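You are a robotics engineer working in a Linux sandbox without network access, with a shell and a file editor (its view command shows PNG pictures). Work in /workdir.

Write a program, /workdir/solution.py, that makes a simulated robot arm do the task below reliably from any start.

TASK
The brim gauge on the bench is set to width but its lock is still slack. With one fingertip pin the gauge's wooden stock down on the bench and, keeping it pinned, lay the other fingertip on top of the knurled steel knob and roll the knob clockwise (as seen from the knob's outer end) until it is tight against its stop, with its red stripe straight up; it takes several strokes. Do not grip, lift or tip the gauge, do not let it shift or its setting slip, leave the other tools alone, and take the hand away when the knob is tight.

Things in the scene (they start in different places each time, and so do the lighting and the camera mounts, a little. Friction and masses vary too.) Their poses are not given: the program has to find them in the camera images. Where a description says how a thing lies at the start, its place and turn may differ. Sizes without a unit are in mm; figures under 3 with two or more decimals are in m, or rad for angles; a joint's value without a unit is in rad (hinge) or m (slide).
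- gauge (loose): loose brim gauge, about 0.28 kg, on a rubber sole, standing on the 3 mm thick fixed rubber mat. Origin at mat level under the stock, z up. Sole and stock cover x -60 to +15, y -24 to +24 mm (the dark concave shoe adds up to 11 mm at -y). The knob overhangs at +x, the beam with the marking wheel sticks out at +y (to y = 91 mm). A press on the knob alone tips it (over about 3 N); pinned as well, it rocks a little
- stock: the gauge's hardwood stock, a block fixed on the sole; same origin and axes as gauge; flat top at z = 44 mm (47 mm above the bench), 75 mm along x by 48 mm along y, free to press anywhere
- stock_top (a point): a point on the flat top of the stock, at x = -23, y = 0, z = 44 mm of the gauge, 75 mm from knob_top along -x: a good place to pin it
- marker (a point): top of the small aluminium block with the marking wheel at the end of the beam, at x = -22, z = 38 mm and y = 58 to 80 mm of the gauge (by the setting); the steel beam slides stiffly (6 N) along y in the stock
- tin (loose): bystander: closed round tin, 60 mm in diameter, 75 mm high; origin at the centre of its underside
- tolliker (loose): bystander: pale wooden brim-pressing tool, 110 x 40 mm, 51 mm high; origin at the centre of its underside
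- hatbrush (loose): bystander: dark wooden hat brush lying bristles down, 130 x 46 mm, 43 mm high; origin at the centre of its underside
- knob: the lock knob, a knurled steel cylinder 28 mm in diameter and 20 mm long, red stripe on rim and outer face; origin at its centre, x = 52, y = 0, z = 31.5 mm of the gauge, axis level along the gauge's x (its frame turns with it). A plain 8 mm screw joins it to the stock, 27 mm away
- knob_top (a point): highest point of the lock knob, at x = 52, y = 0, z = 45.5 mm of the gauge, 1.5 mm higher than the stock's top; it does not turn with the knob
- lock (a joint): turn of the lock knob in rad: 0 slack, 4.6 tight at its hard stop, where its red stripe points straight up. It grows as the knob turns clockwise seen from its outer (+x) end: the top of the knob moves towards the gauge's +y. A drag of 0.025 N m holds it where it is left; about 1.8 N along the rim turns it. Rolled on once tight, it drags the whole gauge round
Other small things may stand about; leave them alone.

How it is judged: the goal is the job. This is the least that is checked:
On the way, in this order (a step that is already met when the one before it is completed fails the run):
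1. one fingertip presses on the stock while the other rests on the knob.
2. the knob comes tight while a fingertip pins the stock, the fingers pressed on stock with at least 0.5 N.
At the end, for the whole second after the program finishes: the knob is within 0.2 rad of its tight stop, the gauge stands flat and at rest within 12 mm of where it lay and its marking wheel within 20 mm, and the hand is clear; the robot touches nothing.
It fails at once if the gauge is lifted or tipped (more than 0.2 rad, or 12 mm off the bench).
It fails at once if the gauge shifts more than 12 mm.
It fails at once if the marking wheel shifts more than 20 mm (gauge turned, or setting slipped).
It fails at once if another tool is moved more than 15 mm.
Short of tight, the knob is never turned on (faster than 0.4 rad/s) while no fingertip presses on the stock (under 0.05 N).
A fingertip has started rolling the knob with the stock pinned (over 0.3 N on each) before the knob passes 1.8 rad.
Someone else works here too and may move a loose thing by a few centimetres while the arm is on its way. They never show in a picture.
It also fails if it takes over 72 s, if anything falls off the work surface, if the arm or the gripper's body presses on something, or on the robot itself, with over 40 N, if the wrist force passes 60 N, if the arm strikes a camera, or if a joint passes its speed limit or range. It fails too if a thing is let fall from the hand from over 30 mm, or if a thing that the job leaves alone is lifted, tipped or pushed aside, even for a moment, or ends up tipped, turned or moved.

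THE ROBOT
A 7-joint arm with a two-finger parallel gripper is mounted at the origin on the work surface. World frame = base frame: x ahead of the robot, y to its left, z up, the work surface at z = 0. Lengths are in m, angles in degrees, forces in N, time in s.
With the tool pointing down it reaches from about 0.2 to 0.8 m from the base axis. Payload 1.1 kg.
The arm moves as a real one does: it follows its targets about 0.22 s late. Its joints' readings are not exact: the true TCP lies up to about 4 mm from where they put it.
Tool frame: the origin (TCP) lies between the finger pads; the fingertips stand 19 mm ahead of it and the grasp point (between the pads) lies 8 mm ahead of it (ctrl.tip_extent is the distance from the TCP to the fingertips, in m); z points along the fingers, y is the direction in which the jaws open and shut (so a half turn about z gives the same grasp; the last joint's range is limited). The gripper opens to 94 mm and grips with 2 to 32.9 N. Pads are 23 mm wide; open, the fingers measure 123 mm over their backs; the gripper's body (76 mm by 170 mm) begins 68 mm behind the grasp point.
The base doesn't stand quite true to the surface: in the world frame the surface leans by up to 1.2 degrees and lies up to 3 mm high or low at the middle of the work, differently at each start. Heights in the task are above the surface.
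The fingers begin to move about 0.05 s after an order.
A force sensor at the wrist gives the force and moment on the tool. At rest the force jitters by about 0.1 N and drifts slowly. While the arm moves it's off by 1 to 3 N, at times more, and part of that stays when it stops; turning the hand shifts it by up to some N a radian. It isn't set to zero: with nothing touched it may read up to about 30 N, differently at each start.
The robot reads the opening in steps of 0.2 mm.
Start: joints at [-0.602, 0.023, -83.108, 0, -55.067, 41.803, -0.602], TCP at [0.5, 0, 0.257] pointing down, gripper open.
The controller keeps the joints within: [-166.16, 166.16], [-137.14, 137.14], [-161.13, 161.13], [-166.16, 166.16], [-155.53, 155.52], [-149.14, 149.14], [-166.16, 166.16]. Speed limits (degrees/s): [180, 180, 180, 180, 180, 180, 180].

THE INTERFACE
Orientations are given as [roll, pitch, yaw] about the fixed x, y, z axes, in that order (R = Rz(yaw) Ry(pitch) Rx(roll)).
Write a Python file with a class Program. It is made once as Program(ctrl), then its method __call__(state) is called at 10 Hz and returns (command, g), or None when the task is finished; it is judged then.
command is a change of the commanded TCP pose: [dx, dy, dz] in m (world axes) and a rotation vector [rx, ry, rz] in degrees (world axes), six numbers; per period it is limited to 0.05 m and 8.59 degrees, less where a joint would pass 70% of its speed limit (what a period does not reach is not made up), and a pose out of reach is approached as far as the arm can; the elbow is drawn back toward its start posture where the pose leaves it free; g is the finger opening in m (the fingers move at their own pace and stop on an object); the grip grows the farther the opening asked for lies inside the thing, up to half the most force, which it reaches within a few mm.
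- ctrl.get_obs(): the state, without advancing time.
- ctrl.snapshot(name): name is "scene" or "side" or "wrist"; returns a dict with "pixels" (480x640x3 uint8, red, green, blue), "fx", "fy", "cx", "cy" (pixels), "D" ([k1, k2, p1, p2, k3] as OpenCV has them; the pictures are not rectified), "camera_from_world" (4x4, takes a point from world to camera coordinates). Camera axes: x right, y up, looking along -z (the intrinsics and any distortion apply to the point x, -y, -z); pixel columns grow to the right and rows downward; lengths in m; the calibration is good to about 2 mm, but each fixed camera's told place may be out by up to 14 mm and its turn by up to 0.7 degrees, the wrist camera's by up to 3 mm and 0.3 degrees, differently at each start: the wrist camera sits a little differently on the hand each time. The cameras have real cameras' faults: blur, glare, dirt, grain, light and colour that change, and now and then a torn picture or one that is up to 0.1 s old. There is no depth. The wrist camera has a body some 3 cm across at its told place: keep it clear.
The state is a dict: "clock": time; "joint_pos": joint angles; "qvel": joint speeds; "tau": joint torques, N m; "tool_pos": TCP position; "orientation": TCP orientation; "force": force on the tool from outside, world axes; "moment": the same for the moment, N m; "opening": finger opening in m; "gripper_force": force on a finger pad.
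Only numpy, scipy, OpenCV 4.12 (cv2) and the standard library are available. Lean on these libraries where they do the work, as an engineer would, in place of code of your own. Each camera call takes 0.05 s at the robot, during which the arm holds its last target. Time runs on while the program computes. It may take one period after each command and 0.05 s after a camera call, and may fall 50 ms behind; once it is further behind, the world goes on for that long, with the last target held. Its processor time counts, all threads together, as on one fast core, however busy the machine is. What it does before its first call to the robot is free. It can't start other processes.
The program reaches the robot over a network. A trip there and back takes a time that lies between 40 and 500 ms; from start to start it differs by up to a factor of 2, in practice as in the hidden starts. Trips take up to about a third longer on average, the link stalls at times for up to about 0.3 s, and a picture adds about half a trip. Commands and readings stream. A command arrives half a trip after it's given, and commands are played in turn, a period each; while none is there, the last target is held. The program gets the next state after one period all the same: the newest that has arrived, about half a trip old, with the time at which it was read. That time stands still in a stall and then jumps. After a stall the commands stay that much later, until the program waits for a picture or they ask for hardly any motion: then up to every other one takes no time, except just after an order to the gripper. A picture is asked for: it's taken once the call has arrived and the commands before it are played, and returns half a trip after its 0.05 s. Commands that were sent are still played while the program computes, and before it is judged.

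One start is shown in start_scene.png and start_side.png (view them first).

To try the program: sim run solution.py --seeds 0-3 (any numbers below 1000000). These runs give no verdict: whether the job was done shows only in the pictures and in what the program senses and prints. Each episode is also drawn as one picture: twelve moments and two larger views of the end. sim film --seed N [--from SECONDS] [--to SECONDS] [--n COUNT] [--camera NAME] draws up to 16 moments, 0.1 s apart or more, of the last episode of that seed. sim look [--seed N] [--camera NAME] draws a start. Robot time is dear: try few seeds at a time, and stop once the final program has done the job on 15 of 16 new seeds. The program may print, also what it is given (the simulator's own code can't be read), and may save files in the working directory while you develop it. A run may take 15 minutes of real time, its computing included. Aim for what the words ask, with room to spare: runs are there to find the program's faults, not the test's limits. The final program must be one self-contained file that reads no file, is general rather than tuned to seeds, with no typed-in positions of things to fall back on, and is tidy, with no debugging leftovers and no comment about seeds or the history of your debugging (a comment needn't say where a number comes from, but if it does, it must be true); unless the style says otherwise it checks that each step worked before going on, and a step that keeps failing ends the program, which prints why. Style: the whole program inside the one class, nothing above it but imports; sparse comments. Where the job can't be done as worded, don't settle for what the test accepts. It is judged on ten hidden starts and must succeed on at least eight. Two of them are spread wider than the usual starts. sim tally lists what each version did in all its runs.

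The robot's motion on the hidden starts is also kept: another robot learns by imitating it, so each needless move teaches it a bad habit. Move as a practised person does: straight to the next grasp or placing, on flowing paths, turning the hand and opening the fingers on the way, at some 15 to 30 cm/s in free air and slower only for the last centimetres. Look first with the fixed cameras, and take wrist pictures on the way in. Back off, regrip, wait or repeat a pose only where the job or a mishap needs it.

View /workdir/start_scene.png

View /workdir/start_side.png

```bash
cd /workdir; ls -la; sim --help; sim run --help; sim look --help; sim film --help; nproc; python3 -V
```

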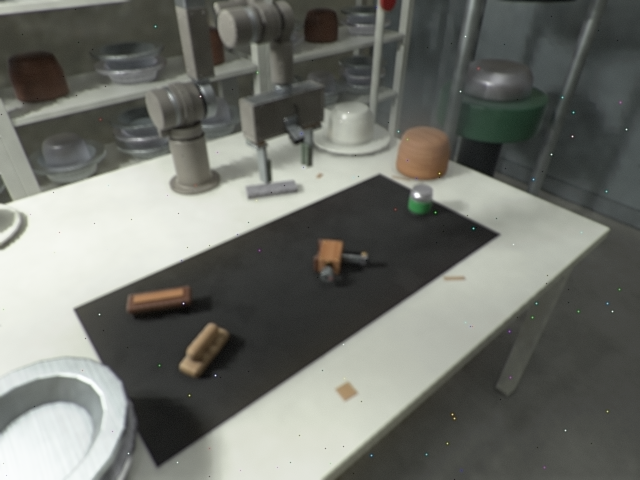

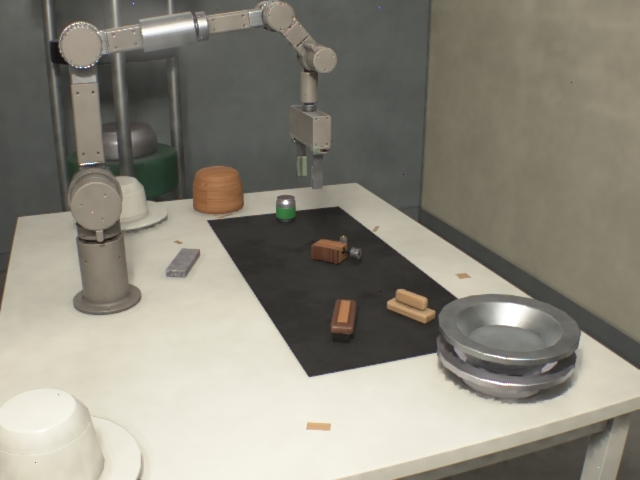

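```text
total 652
drwxr-xr-x  3 agent agent   4096 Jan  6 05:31 .
drwxr-xr-x 23 root  root    4096 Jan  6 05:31 ..
drwxr-xr-x  2 agent agent   4096 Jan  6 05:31 pics
-rw-r--r--  1 agent agent 352713 Jan  1  1970 start_scene.png
-rw-r--r--  1 agent agent 296290 Jan  1  1970 start_side.png
usage: sim [-h] {run,look,film,tally} ...

positional arguments:
  {run,look,film,tally}

options:
  -h, --help            show this help message and exit
usage: sim run [-h] [--seeds SEEDS] [--film] program

positional arguments:
  program

options:
  -h, --help     show this help message and exit
  --seeds SEEDS
  --film
usage: sim look [-h] [--seed SEED] [--camera CAMERA]

options:
  -h, --help       show this help message and exit
  --seed SEED
  --camera CAMERA
usage: sim film [-h] [--seed SEED] [--from START] [--to STOP] [--n N]
                [--camera CAMERA]

options:
  -h, --help       show this help message and exit
  --seed SEED
  --from START
  --to STOP
  --n N
  --camera CAMERA
4
Python 3.13.15
```

```bash
cd /workdir; for s in 0 1 2 3; do sim look --seed $s; done; sim look --seed 0 --camera wrist; ls pics; python3 -c "import matplotlib; print('mpl')"; pip list 2>/dev/null
```

```text
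picture: /workdir/pics/look_1.png
picture: /workdir/pics/look_2.png
picture: /workdir/pics/look_3.png
picture: /workdir/pics/look_4.png
picture: /workdir/pics/look_5.png
look_1.png
look_2.png
look_3.png
look_4.png
look_5.png
Traceback (most recent call last):
  File "<string>", line 1, in <module>
    import matplotlib; print('mpl')
    ^^^^^^^^^^^^^^^^^
ModuleNotFoundError: No module named 'matplotlib'
```

```bash
cd /workdir; python3 -c "
import cv2,numpy as np
ims=[cv2.imread(f'pics/look_{i}.png') for i in range(1,6)]
print([i.shape for i in ims])
cv2.imwrite('m.png',np.vstack([np.hstack(ims[:2]),np.hstack(ims[2:4])]))"
```

View /workdir/m.png

View /workdir/pics/look_5.png

```text
[(480, 640, 3), (480, 640, 3), (480, 640, 3), (480, 640, 3), (480, 640, 3)]
```

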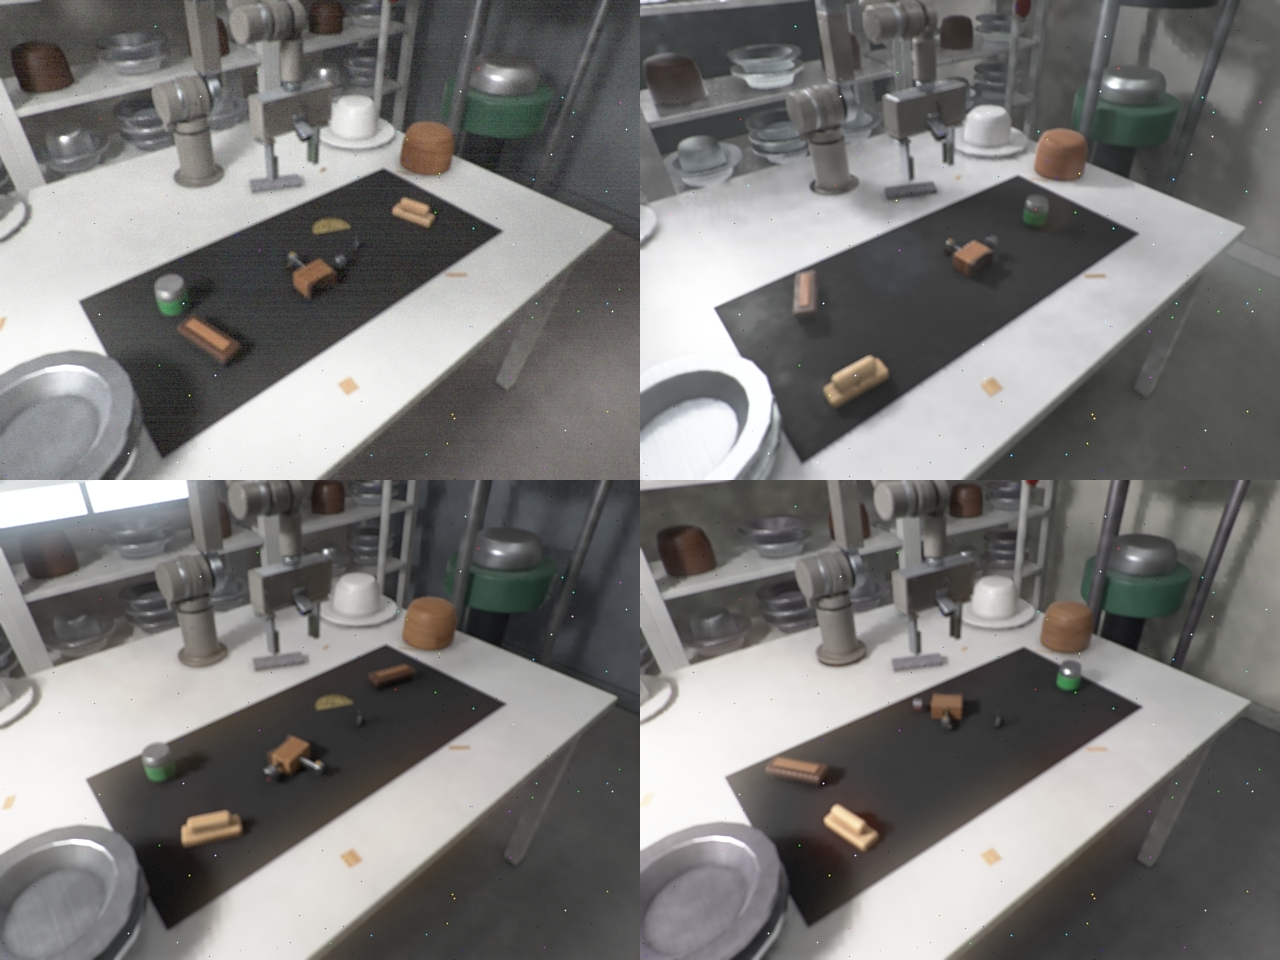

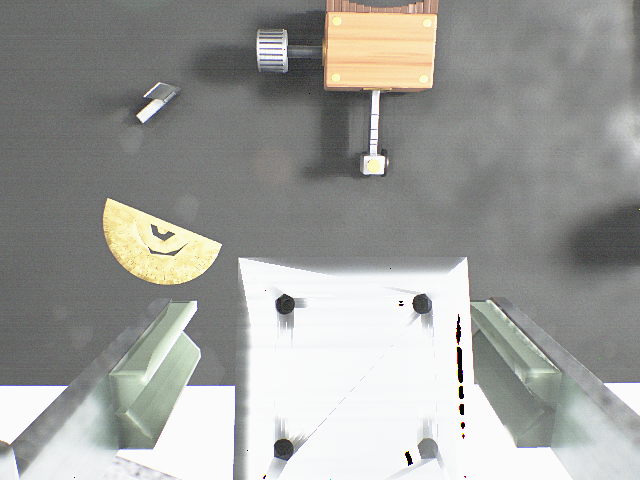

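```bash
cd /workdir; mkdir -p data; cat > grab.py <<'E'
import numpy as np, pickle, time, os
class Program:
    def __init__(s, ctrl):
        s.c=ctrl
    def __call__(s, st):
        d={'st':st}
        for n in ('scene','side','wrist'):
            d[n]=s.c.snapshot(n); print(n, s.c.get_obs()['clock'])
        pickle.dump(d,open(f'data/g_{time.time_ns()}.pkl','wb'))
        np.set_printoptions(precision=4,suppress=True)
        if len(os.listdir('data'))<2:
            print(st, s.c.tip_extent, [a for a in dir(s.c) if a[0]!='_'])
            for n in ('scene','side','wrist'): print({k:v for k,v in d[n].items() if k!='pixels'})
        return None
E
time sim run grab.py --seeds 0; sim run grab.py --seeds 1-11; ls data pics
```

```text
seed 0: ran (1.67 s)
  peaks (forces smoothed over 0.04 s; joint_speed as a share of its limit): {'wrist_N': 0.01, 'joint_speed': 0.0}
  printed:
    scene 0.1
    side 0.2
    wrist 0.3583
    {'clock': 0.0, 'joint_pos': array([ -0.6013,   0.0562, -83.1664,   0.0058, -55.0797,  41.8027,
            -0.6013]), 'qvel': array([-0.1291, -0.0575, -0.1089,  0.0019,  0.0565,  0.2036,  0.0177]), 'tau': array([ -0.2032, -15.8085,  15.8124,  -0.4802,   1.3529,  -0.005 ,
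             0.0231]), 'tool_pos': array([0.4996, 0.0001, 0.2567]), 'orientation': array([ 179.9932,   -0.105 , -179.9993]), 'force': array([ 2.4178,  4.6563, -7.7999]), 'moment': array([ 0.23  , -0.1046,  0.0077]), 'gripper_force': 0.0, 'opening': 0.094068} 0.019 ['PlanningError', 'get_obs', 'snapshot', 'tip_extent']
    {'fx': 436.26, 'fy': 435.13, 'cx': 310.1, 'cy': 241.93, 'D': array([-0.0514,  0.0538, -0.0002,  0.0007, -0.0175]), 'camera_from_world': array([[ 0.6319,  0.775 ,  0.0125, -0.3546],
           [-0.4757,  0.375 ,  0.7957,  0.1922],
           [ 0.6119, -0.5087,  0.6056, -1.3937],
           [ 0.    ,  0.    ,  0.    ,  1.    ]])}
    {'fx': 676.6, 'fy': 676.6, 'cx': 313.0, 'cy': 246.1, 'D': array([-0.1741,  0.    ,  0.    ,  0.    ,  0.    ]), 'camera_from_world': array([[ 0.9321, -0.3623, -0.0021, -0.5065],
           [ 0.1234,  0.3121,  0.942 , -0.1268],
           [-0.3406, -0.8783,  0.3355, -1.5326],
           [ 0.    ,  0.    ,  0.    ,  1.    ]])}
    {'fx': 461.42, 'fy': 461.4, 'cx': 320.74, 'cy': 245.12, 'D': array([ 0.0055, -0.0467, -0.0002, -0.0003,  0.0321]), 'camera_from_world': array([[ 0.0006, -1.    , -0.0018,  0.0026],
           [ 0.9672,  0.001 , -0.2539, -0.451 ],
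           [ 0.254 , -0.0016,  0.9672, -0.522 ],
           [ 0.    ,  0.    ,  0.    ,  1.    ]])}
1 run
seed 1: ran (1.65 s)
  peaks (forces smoothed over 0.04 s; joint_speed as a share of its limit): {'wrist_N': 0.01, 'joint_speed': 0.0}
  printed:
    scene 0.0917
    side 0.2167
    wrist 0.3333
seed 2: ran (1.63 s)
  peaks (forces smoothed over 0.04 s; joint_speed as a share of its limit): {'wrist_N': 0.01, 'joint_speed': 0.0}
  printed:
    scene 0.0833
    side 0.2083
    wrist 0.3167
seed 3: ran (1.65 s)
  peaks (forces smoothed over 0.04 s; joint_speed as a share of its limit): {'wrist_N': 0.01, 'joint_speed': 0.0}
  printed:
    scene 0.1
    side 0.2083
    wrist 0.3333
seed 4: ran (1.75 s)
  peaks (forces smoothed over 0.04 s; joint_speed as a share of its limit): {'wrist_N': 0.01, 'joint_speed': 0.0}
  printed:
    scene 0.1167
    side 0.2667
    wrist 0.4083
seed 5: ran (1.72 s)
  peaks (forces smoothed over 0.04 s; joint_speed as a share of its limit): {'wrist_N': 0.02, 'joint_speed': 0.0}
  printed:
    scene 0.1083
    side 0.25
    wrist 0.3917
seed 6: ran (1.7 s)
  peaks (forces smoothed over 0.04 s; joint_speed as a share of its limit): {'wrist_N': 0.01, 'joint_speed': 0.0}
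  printed:
    scene 0.1083
    side 0.2417
    wrist 0.375
seed 7: ran (1.7 s)
  peaks (forces smoothed over 0.04 s; joint_speed as a share of its limit): {'wrist_N': 0.02, 'joint_speed': 0.0}
  printed:
    scene 0.1083
    side 0.2417
    wrist 0.375
seed 8: ran (1.69 s)
  peaks (forces smoothed over 0.04 s; joint_speed as a share of its limit): {'wrist_N': 0.02, 'joint_speed': 0.0}
  printed:
    scene 0.1083
    side 0.2333
    wrist 0.3667
seed 9: ran (1.72 s)
  peaks (forces smoothed over 0.04 s; joint_speed as a share of its limit): {'wrist_N': 0.01, 'joint_speed': 0.0}
  printed:
    scene 0.1083
    side 0.25
    wrist 0.3917
seed 10: ran (1.66 s)
  peaks (forces smoothed over 0.04 s; joint_speed as a share of its limit): {'wrist_N': 0.02, 'joint_speed': 0.0}
  printed:
    scene 0.0917
    side 0.2083
    wrist 0.3417
seed 11: ran (1.64 s)
  peaks (forces smoothed over 0.04 s; joint_speed as a share of its limit): {'wrist_N': 0.01, 'joint_speed': 0.0}
  printed:
    scene 0.1
    side 0.2
    wrist 0.325
11 run
data:
g_1799213579589892141.pkl
g_1799213582737388292.pkl
g_1799213582848754352.pkl
g_1799213582882288056.pkl
g_1799213583975208678.pkl
g_1799213586692768122.pkl
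g_1799213586800869349.pkl
g_1799213586831414231.pkl
g_1799213587766842060.pkl
g_1799213589940968695.pkl
g_1799213589992394422.pkl
g_1799213590185014229.pkl

pics:
look_1.png
look_2.png
look_3.png
look_4.png
look_5.png

real	0m2.243s
user	0m0.031s
sys	0m0.000s
```

```bash
cd /workdir; python3 -c "
import cv2,numpy as np,pickle,glob
np.set_printoptions(precision=4,suppress=True)
from scipy.spatial.transform import Rotation as R
D=[pickle.load(open(f,'rb')) for f in sorted(glob.glob('data/g_*'))]
for n in ('wrist','scene','side'):
  ims=[cv2.resize(d[n]['pixels'][...,::-1],(480,360),interpolation=cv2.INTER_AREA) for d in D]
  cv2.imwrite(f'm_{n}.png',np.vstack([np.hstack(ims[i:i+4]) for i in (0,4,8)]))
for d in D:
  T=np.linalg.inv(d['wrist']['camera_from_world']);Rt=R.from_euler('xyz',d['st']['orientation'],degrees=True).as_matrix()
  print(Rt.T@(T[:3,3]-d['st']['tool_pos']),R.from_matrix(Rt.T@T[:3,:3]).as_euler('xyz',degrees=True),d['wrist']['fx'],d['wrist']['cx'])
"
```

View /workdir/m_wrist.png

View /workdir/m_scene.png

View /workdir/m_side.png

```text
[-0.0689  0.0022 -0.1338] [165.3936  -0.0964 -90.0328] 461.42 320.74
[-0.0689  0.0022 -0.1338] [165.3946  -0.0966 -90.0322] 461.42 320.74
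[-0.0689  0.0022 -0.1338] [165.3942  -0.0964 -90.0323] 461.42 320.74
[-0.0689  0.0022 -0.1338] [165.3948  -0.0964 -90.032 ] 461.42 320.74
[-0.0689  0.0022 -0.1338] [165.3944  -0.0963 -90.0318] 461.42 320.74
[-0.0689  0.0022 -0.1338] [165.3939  -0.0968 -90.0318] 461.42 320.74
[-0.0689  0.0022 -0.1338] [165.3943  -0.0968 -90.0324] 461.42 320.74
[-0.0689  0.0022 -0.1338] [165.3947  -0.0965 -90.0324] 461.42 320.74
[-0.0689  0.0022 -0.1338] [165.3948  -0.0963 -90.0324] 461.42 320.74
[-0.0689  0.0022 -0.1338] [165.3942  -0.0961 -90.032 ] 461.42 320.74
[-0.0689  0.0022 -0.1338] [165.3944  -0.0963 -90.0321] 461.42 320.74
[-0.0689  0.0022 -0.1338] [165.3949  -0.097  -90.032 ] 461.42 320.74
```

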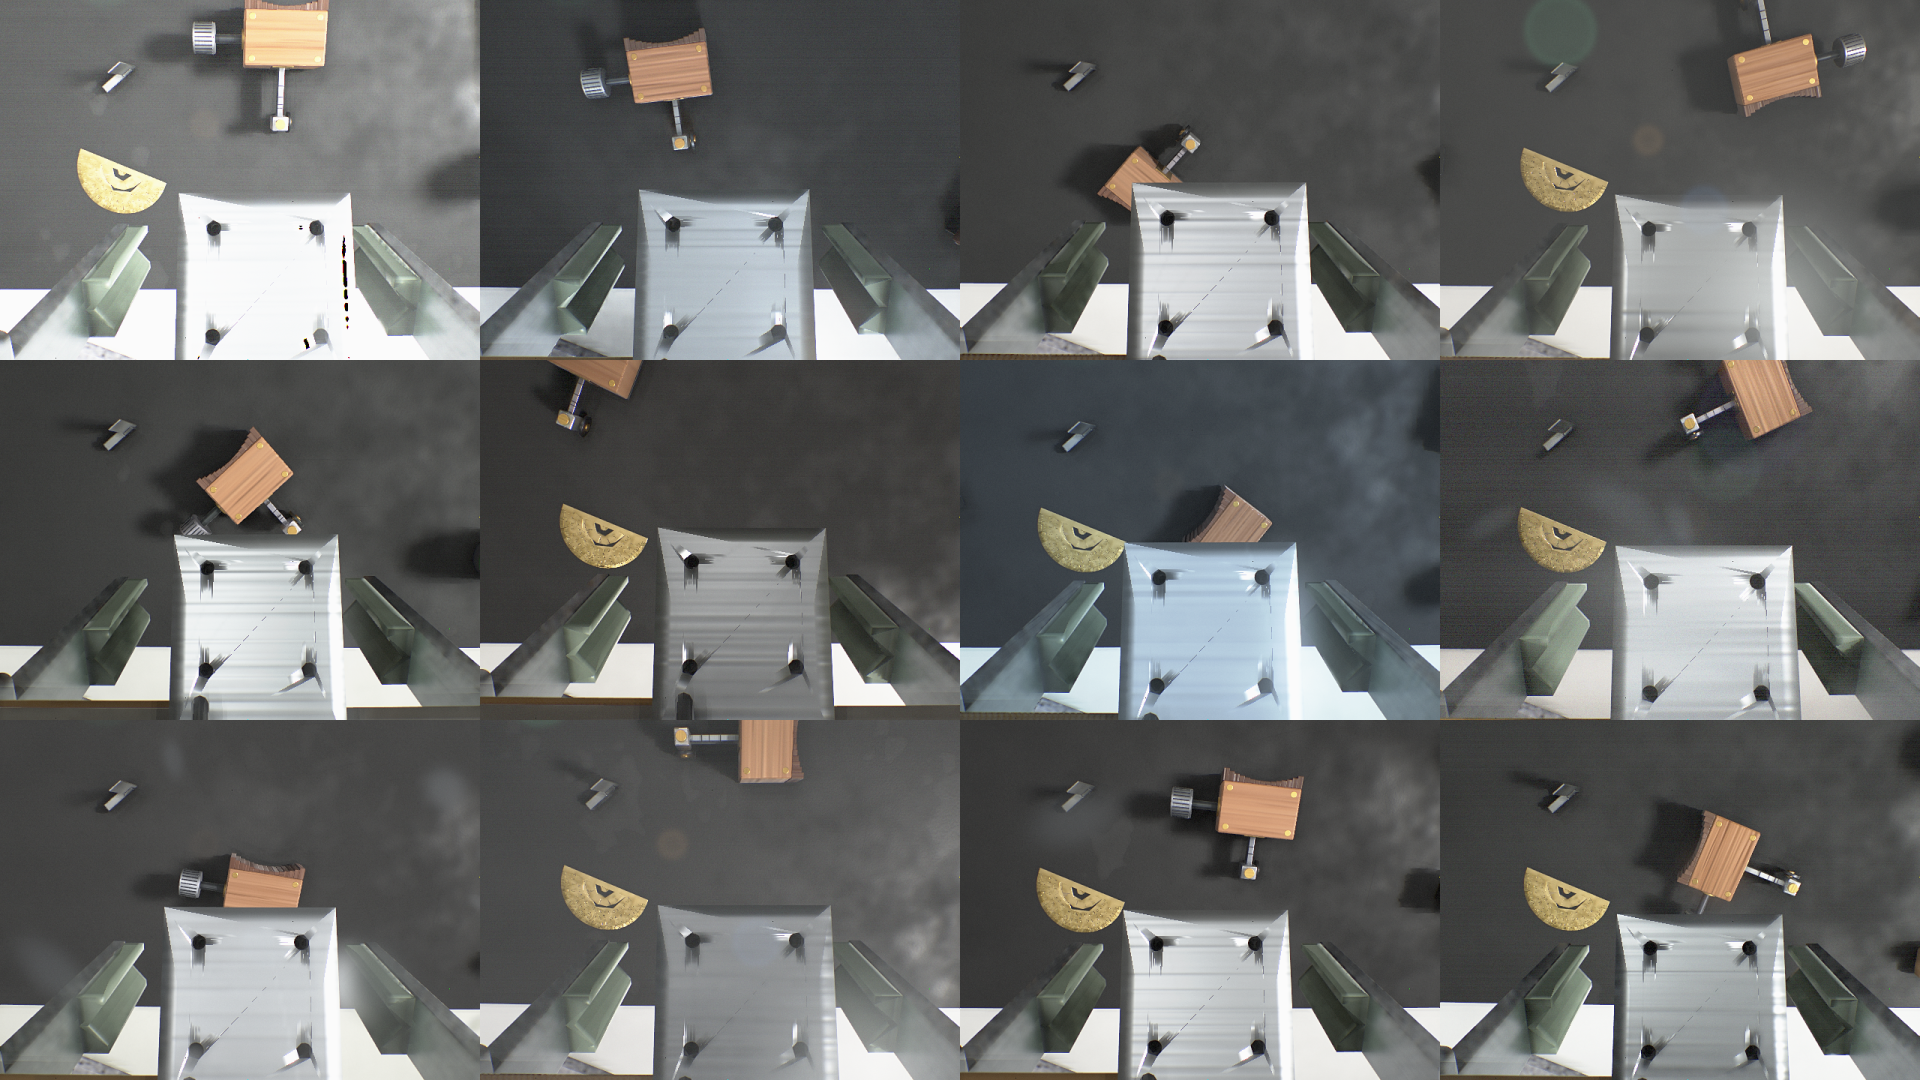

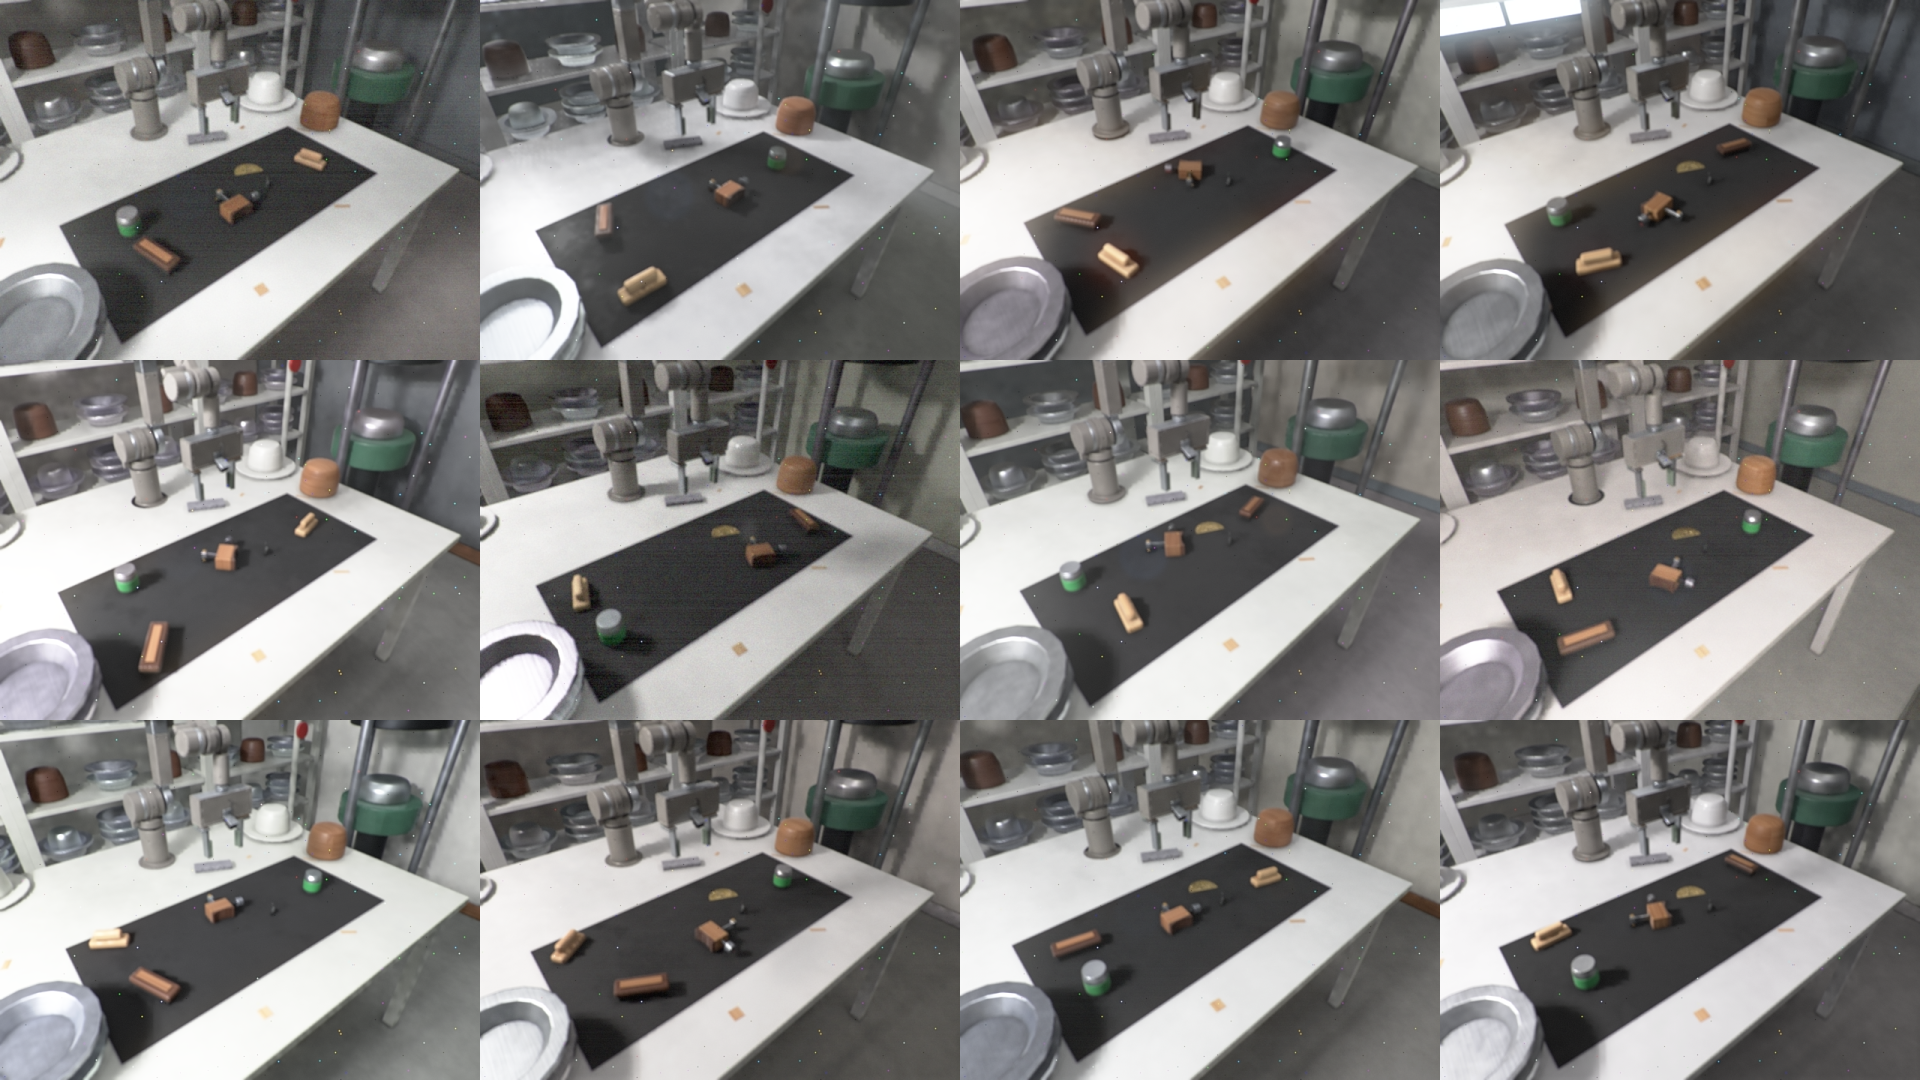

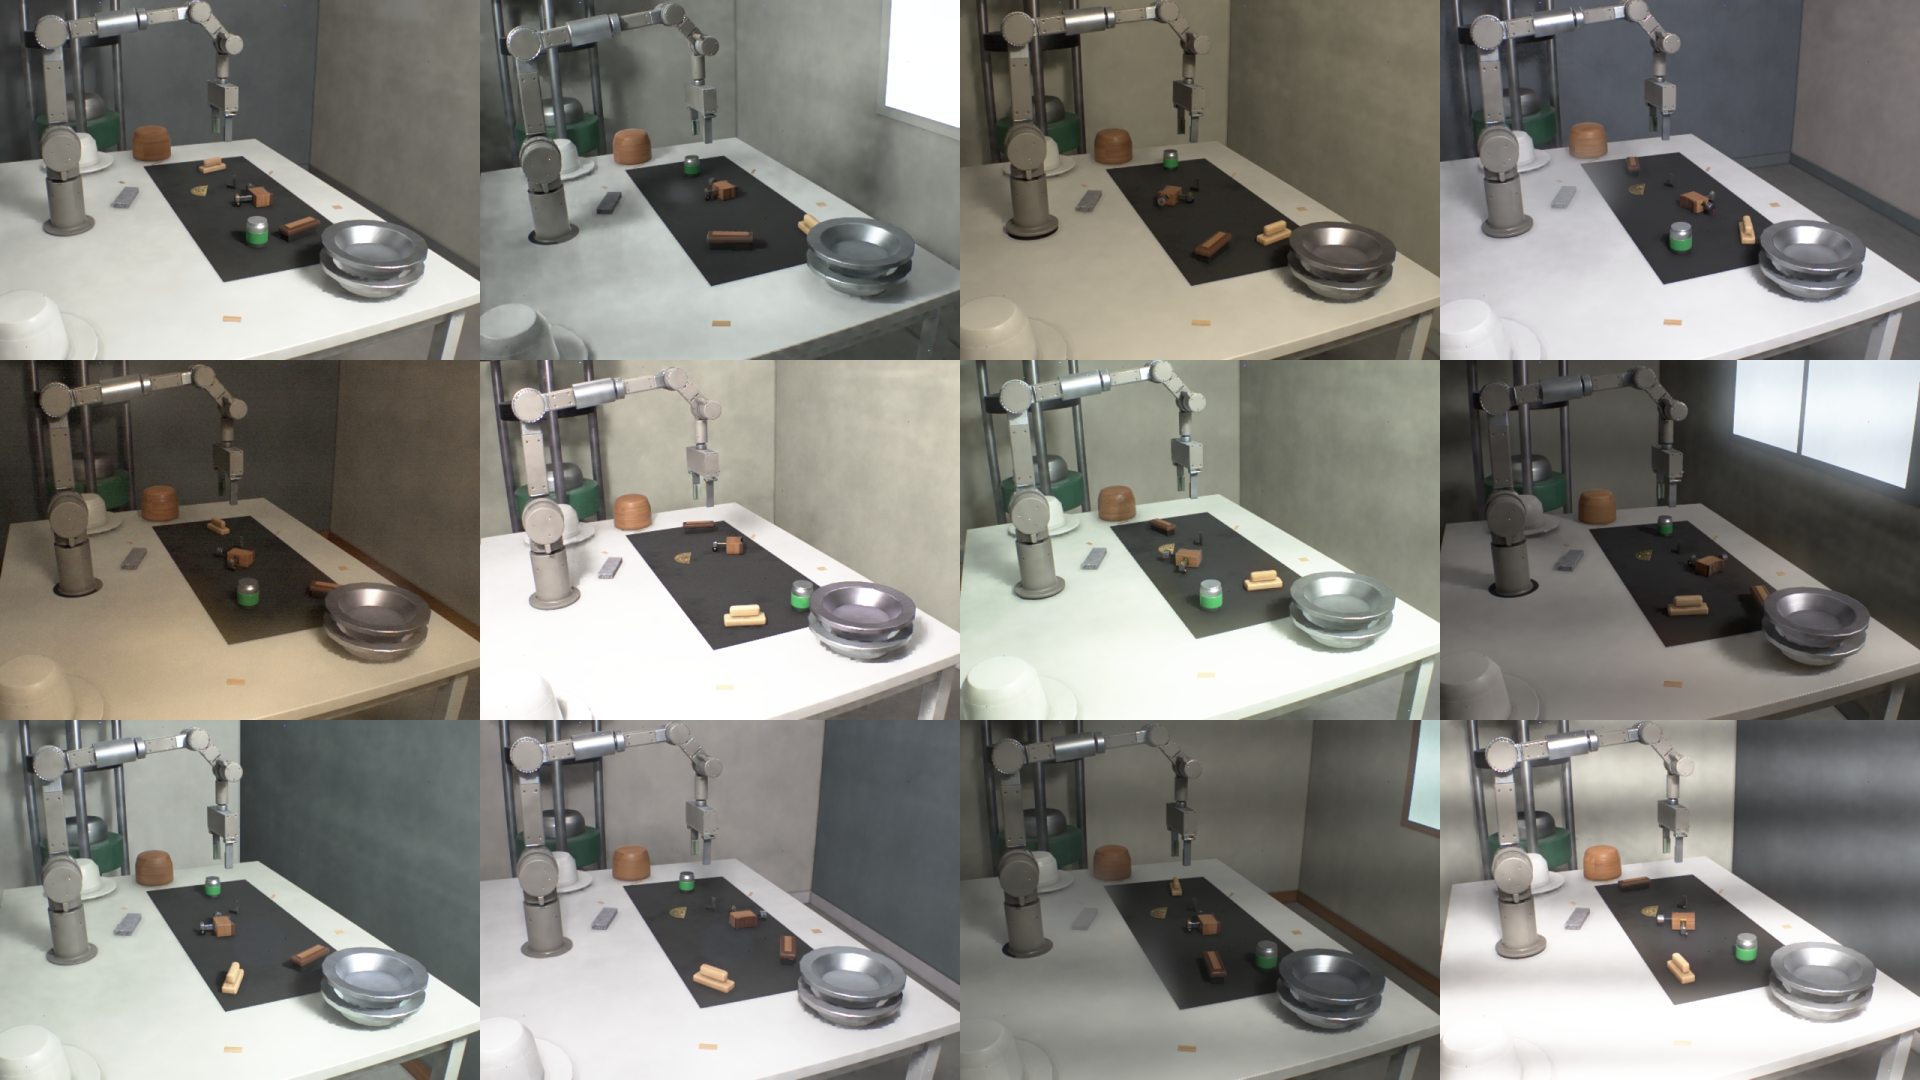

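```bash
cd /workdir; python3 -c "
import cv2,numpy as np,pickle,glob
D=[pickle.load(open(f,'rb')) for f in sorted(glob.glob('data/g_*'))]
z=lambda im,x,y,w,h,k:cv2.resize(im[y:y+h,x:x+w,::-1],None,fx=k,fy=k,interpolation=cv2.INTER_CUBIC)
a=np.hstack([z(D[1]['wrist']['pixels'],40,270,200,200,3),z(D[1]['wrist']['pixels'],430,270,200,200,3),z(D[5]['side']['pixels'],260,100,100,100,6)])
b=np.hstack([z(D[1]['wrist']['pixels'],120,15,200,200,3),z(D[3]['wrist']['pixels'],380,0,200,200,3),z(D[10]['wrist']['pixels'],270,40,200,200,3)])
cv2.imwrite('m.png',np.vstack([a,b]))
"
```

View /workdir/m.png

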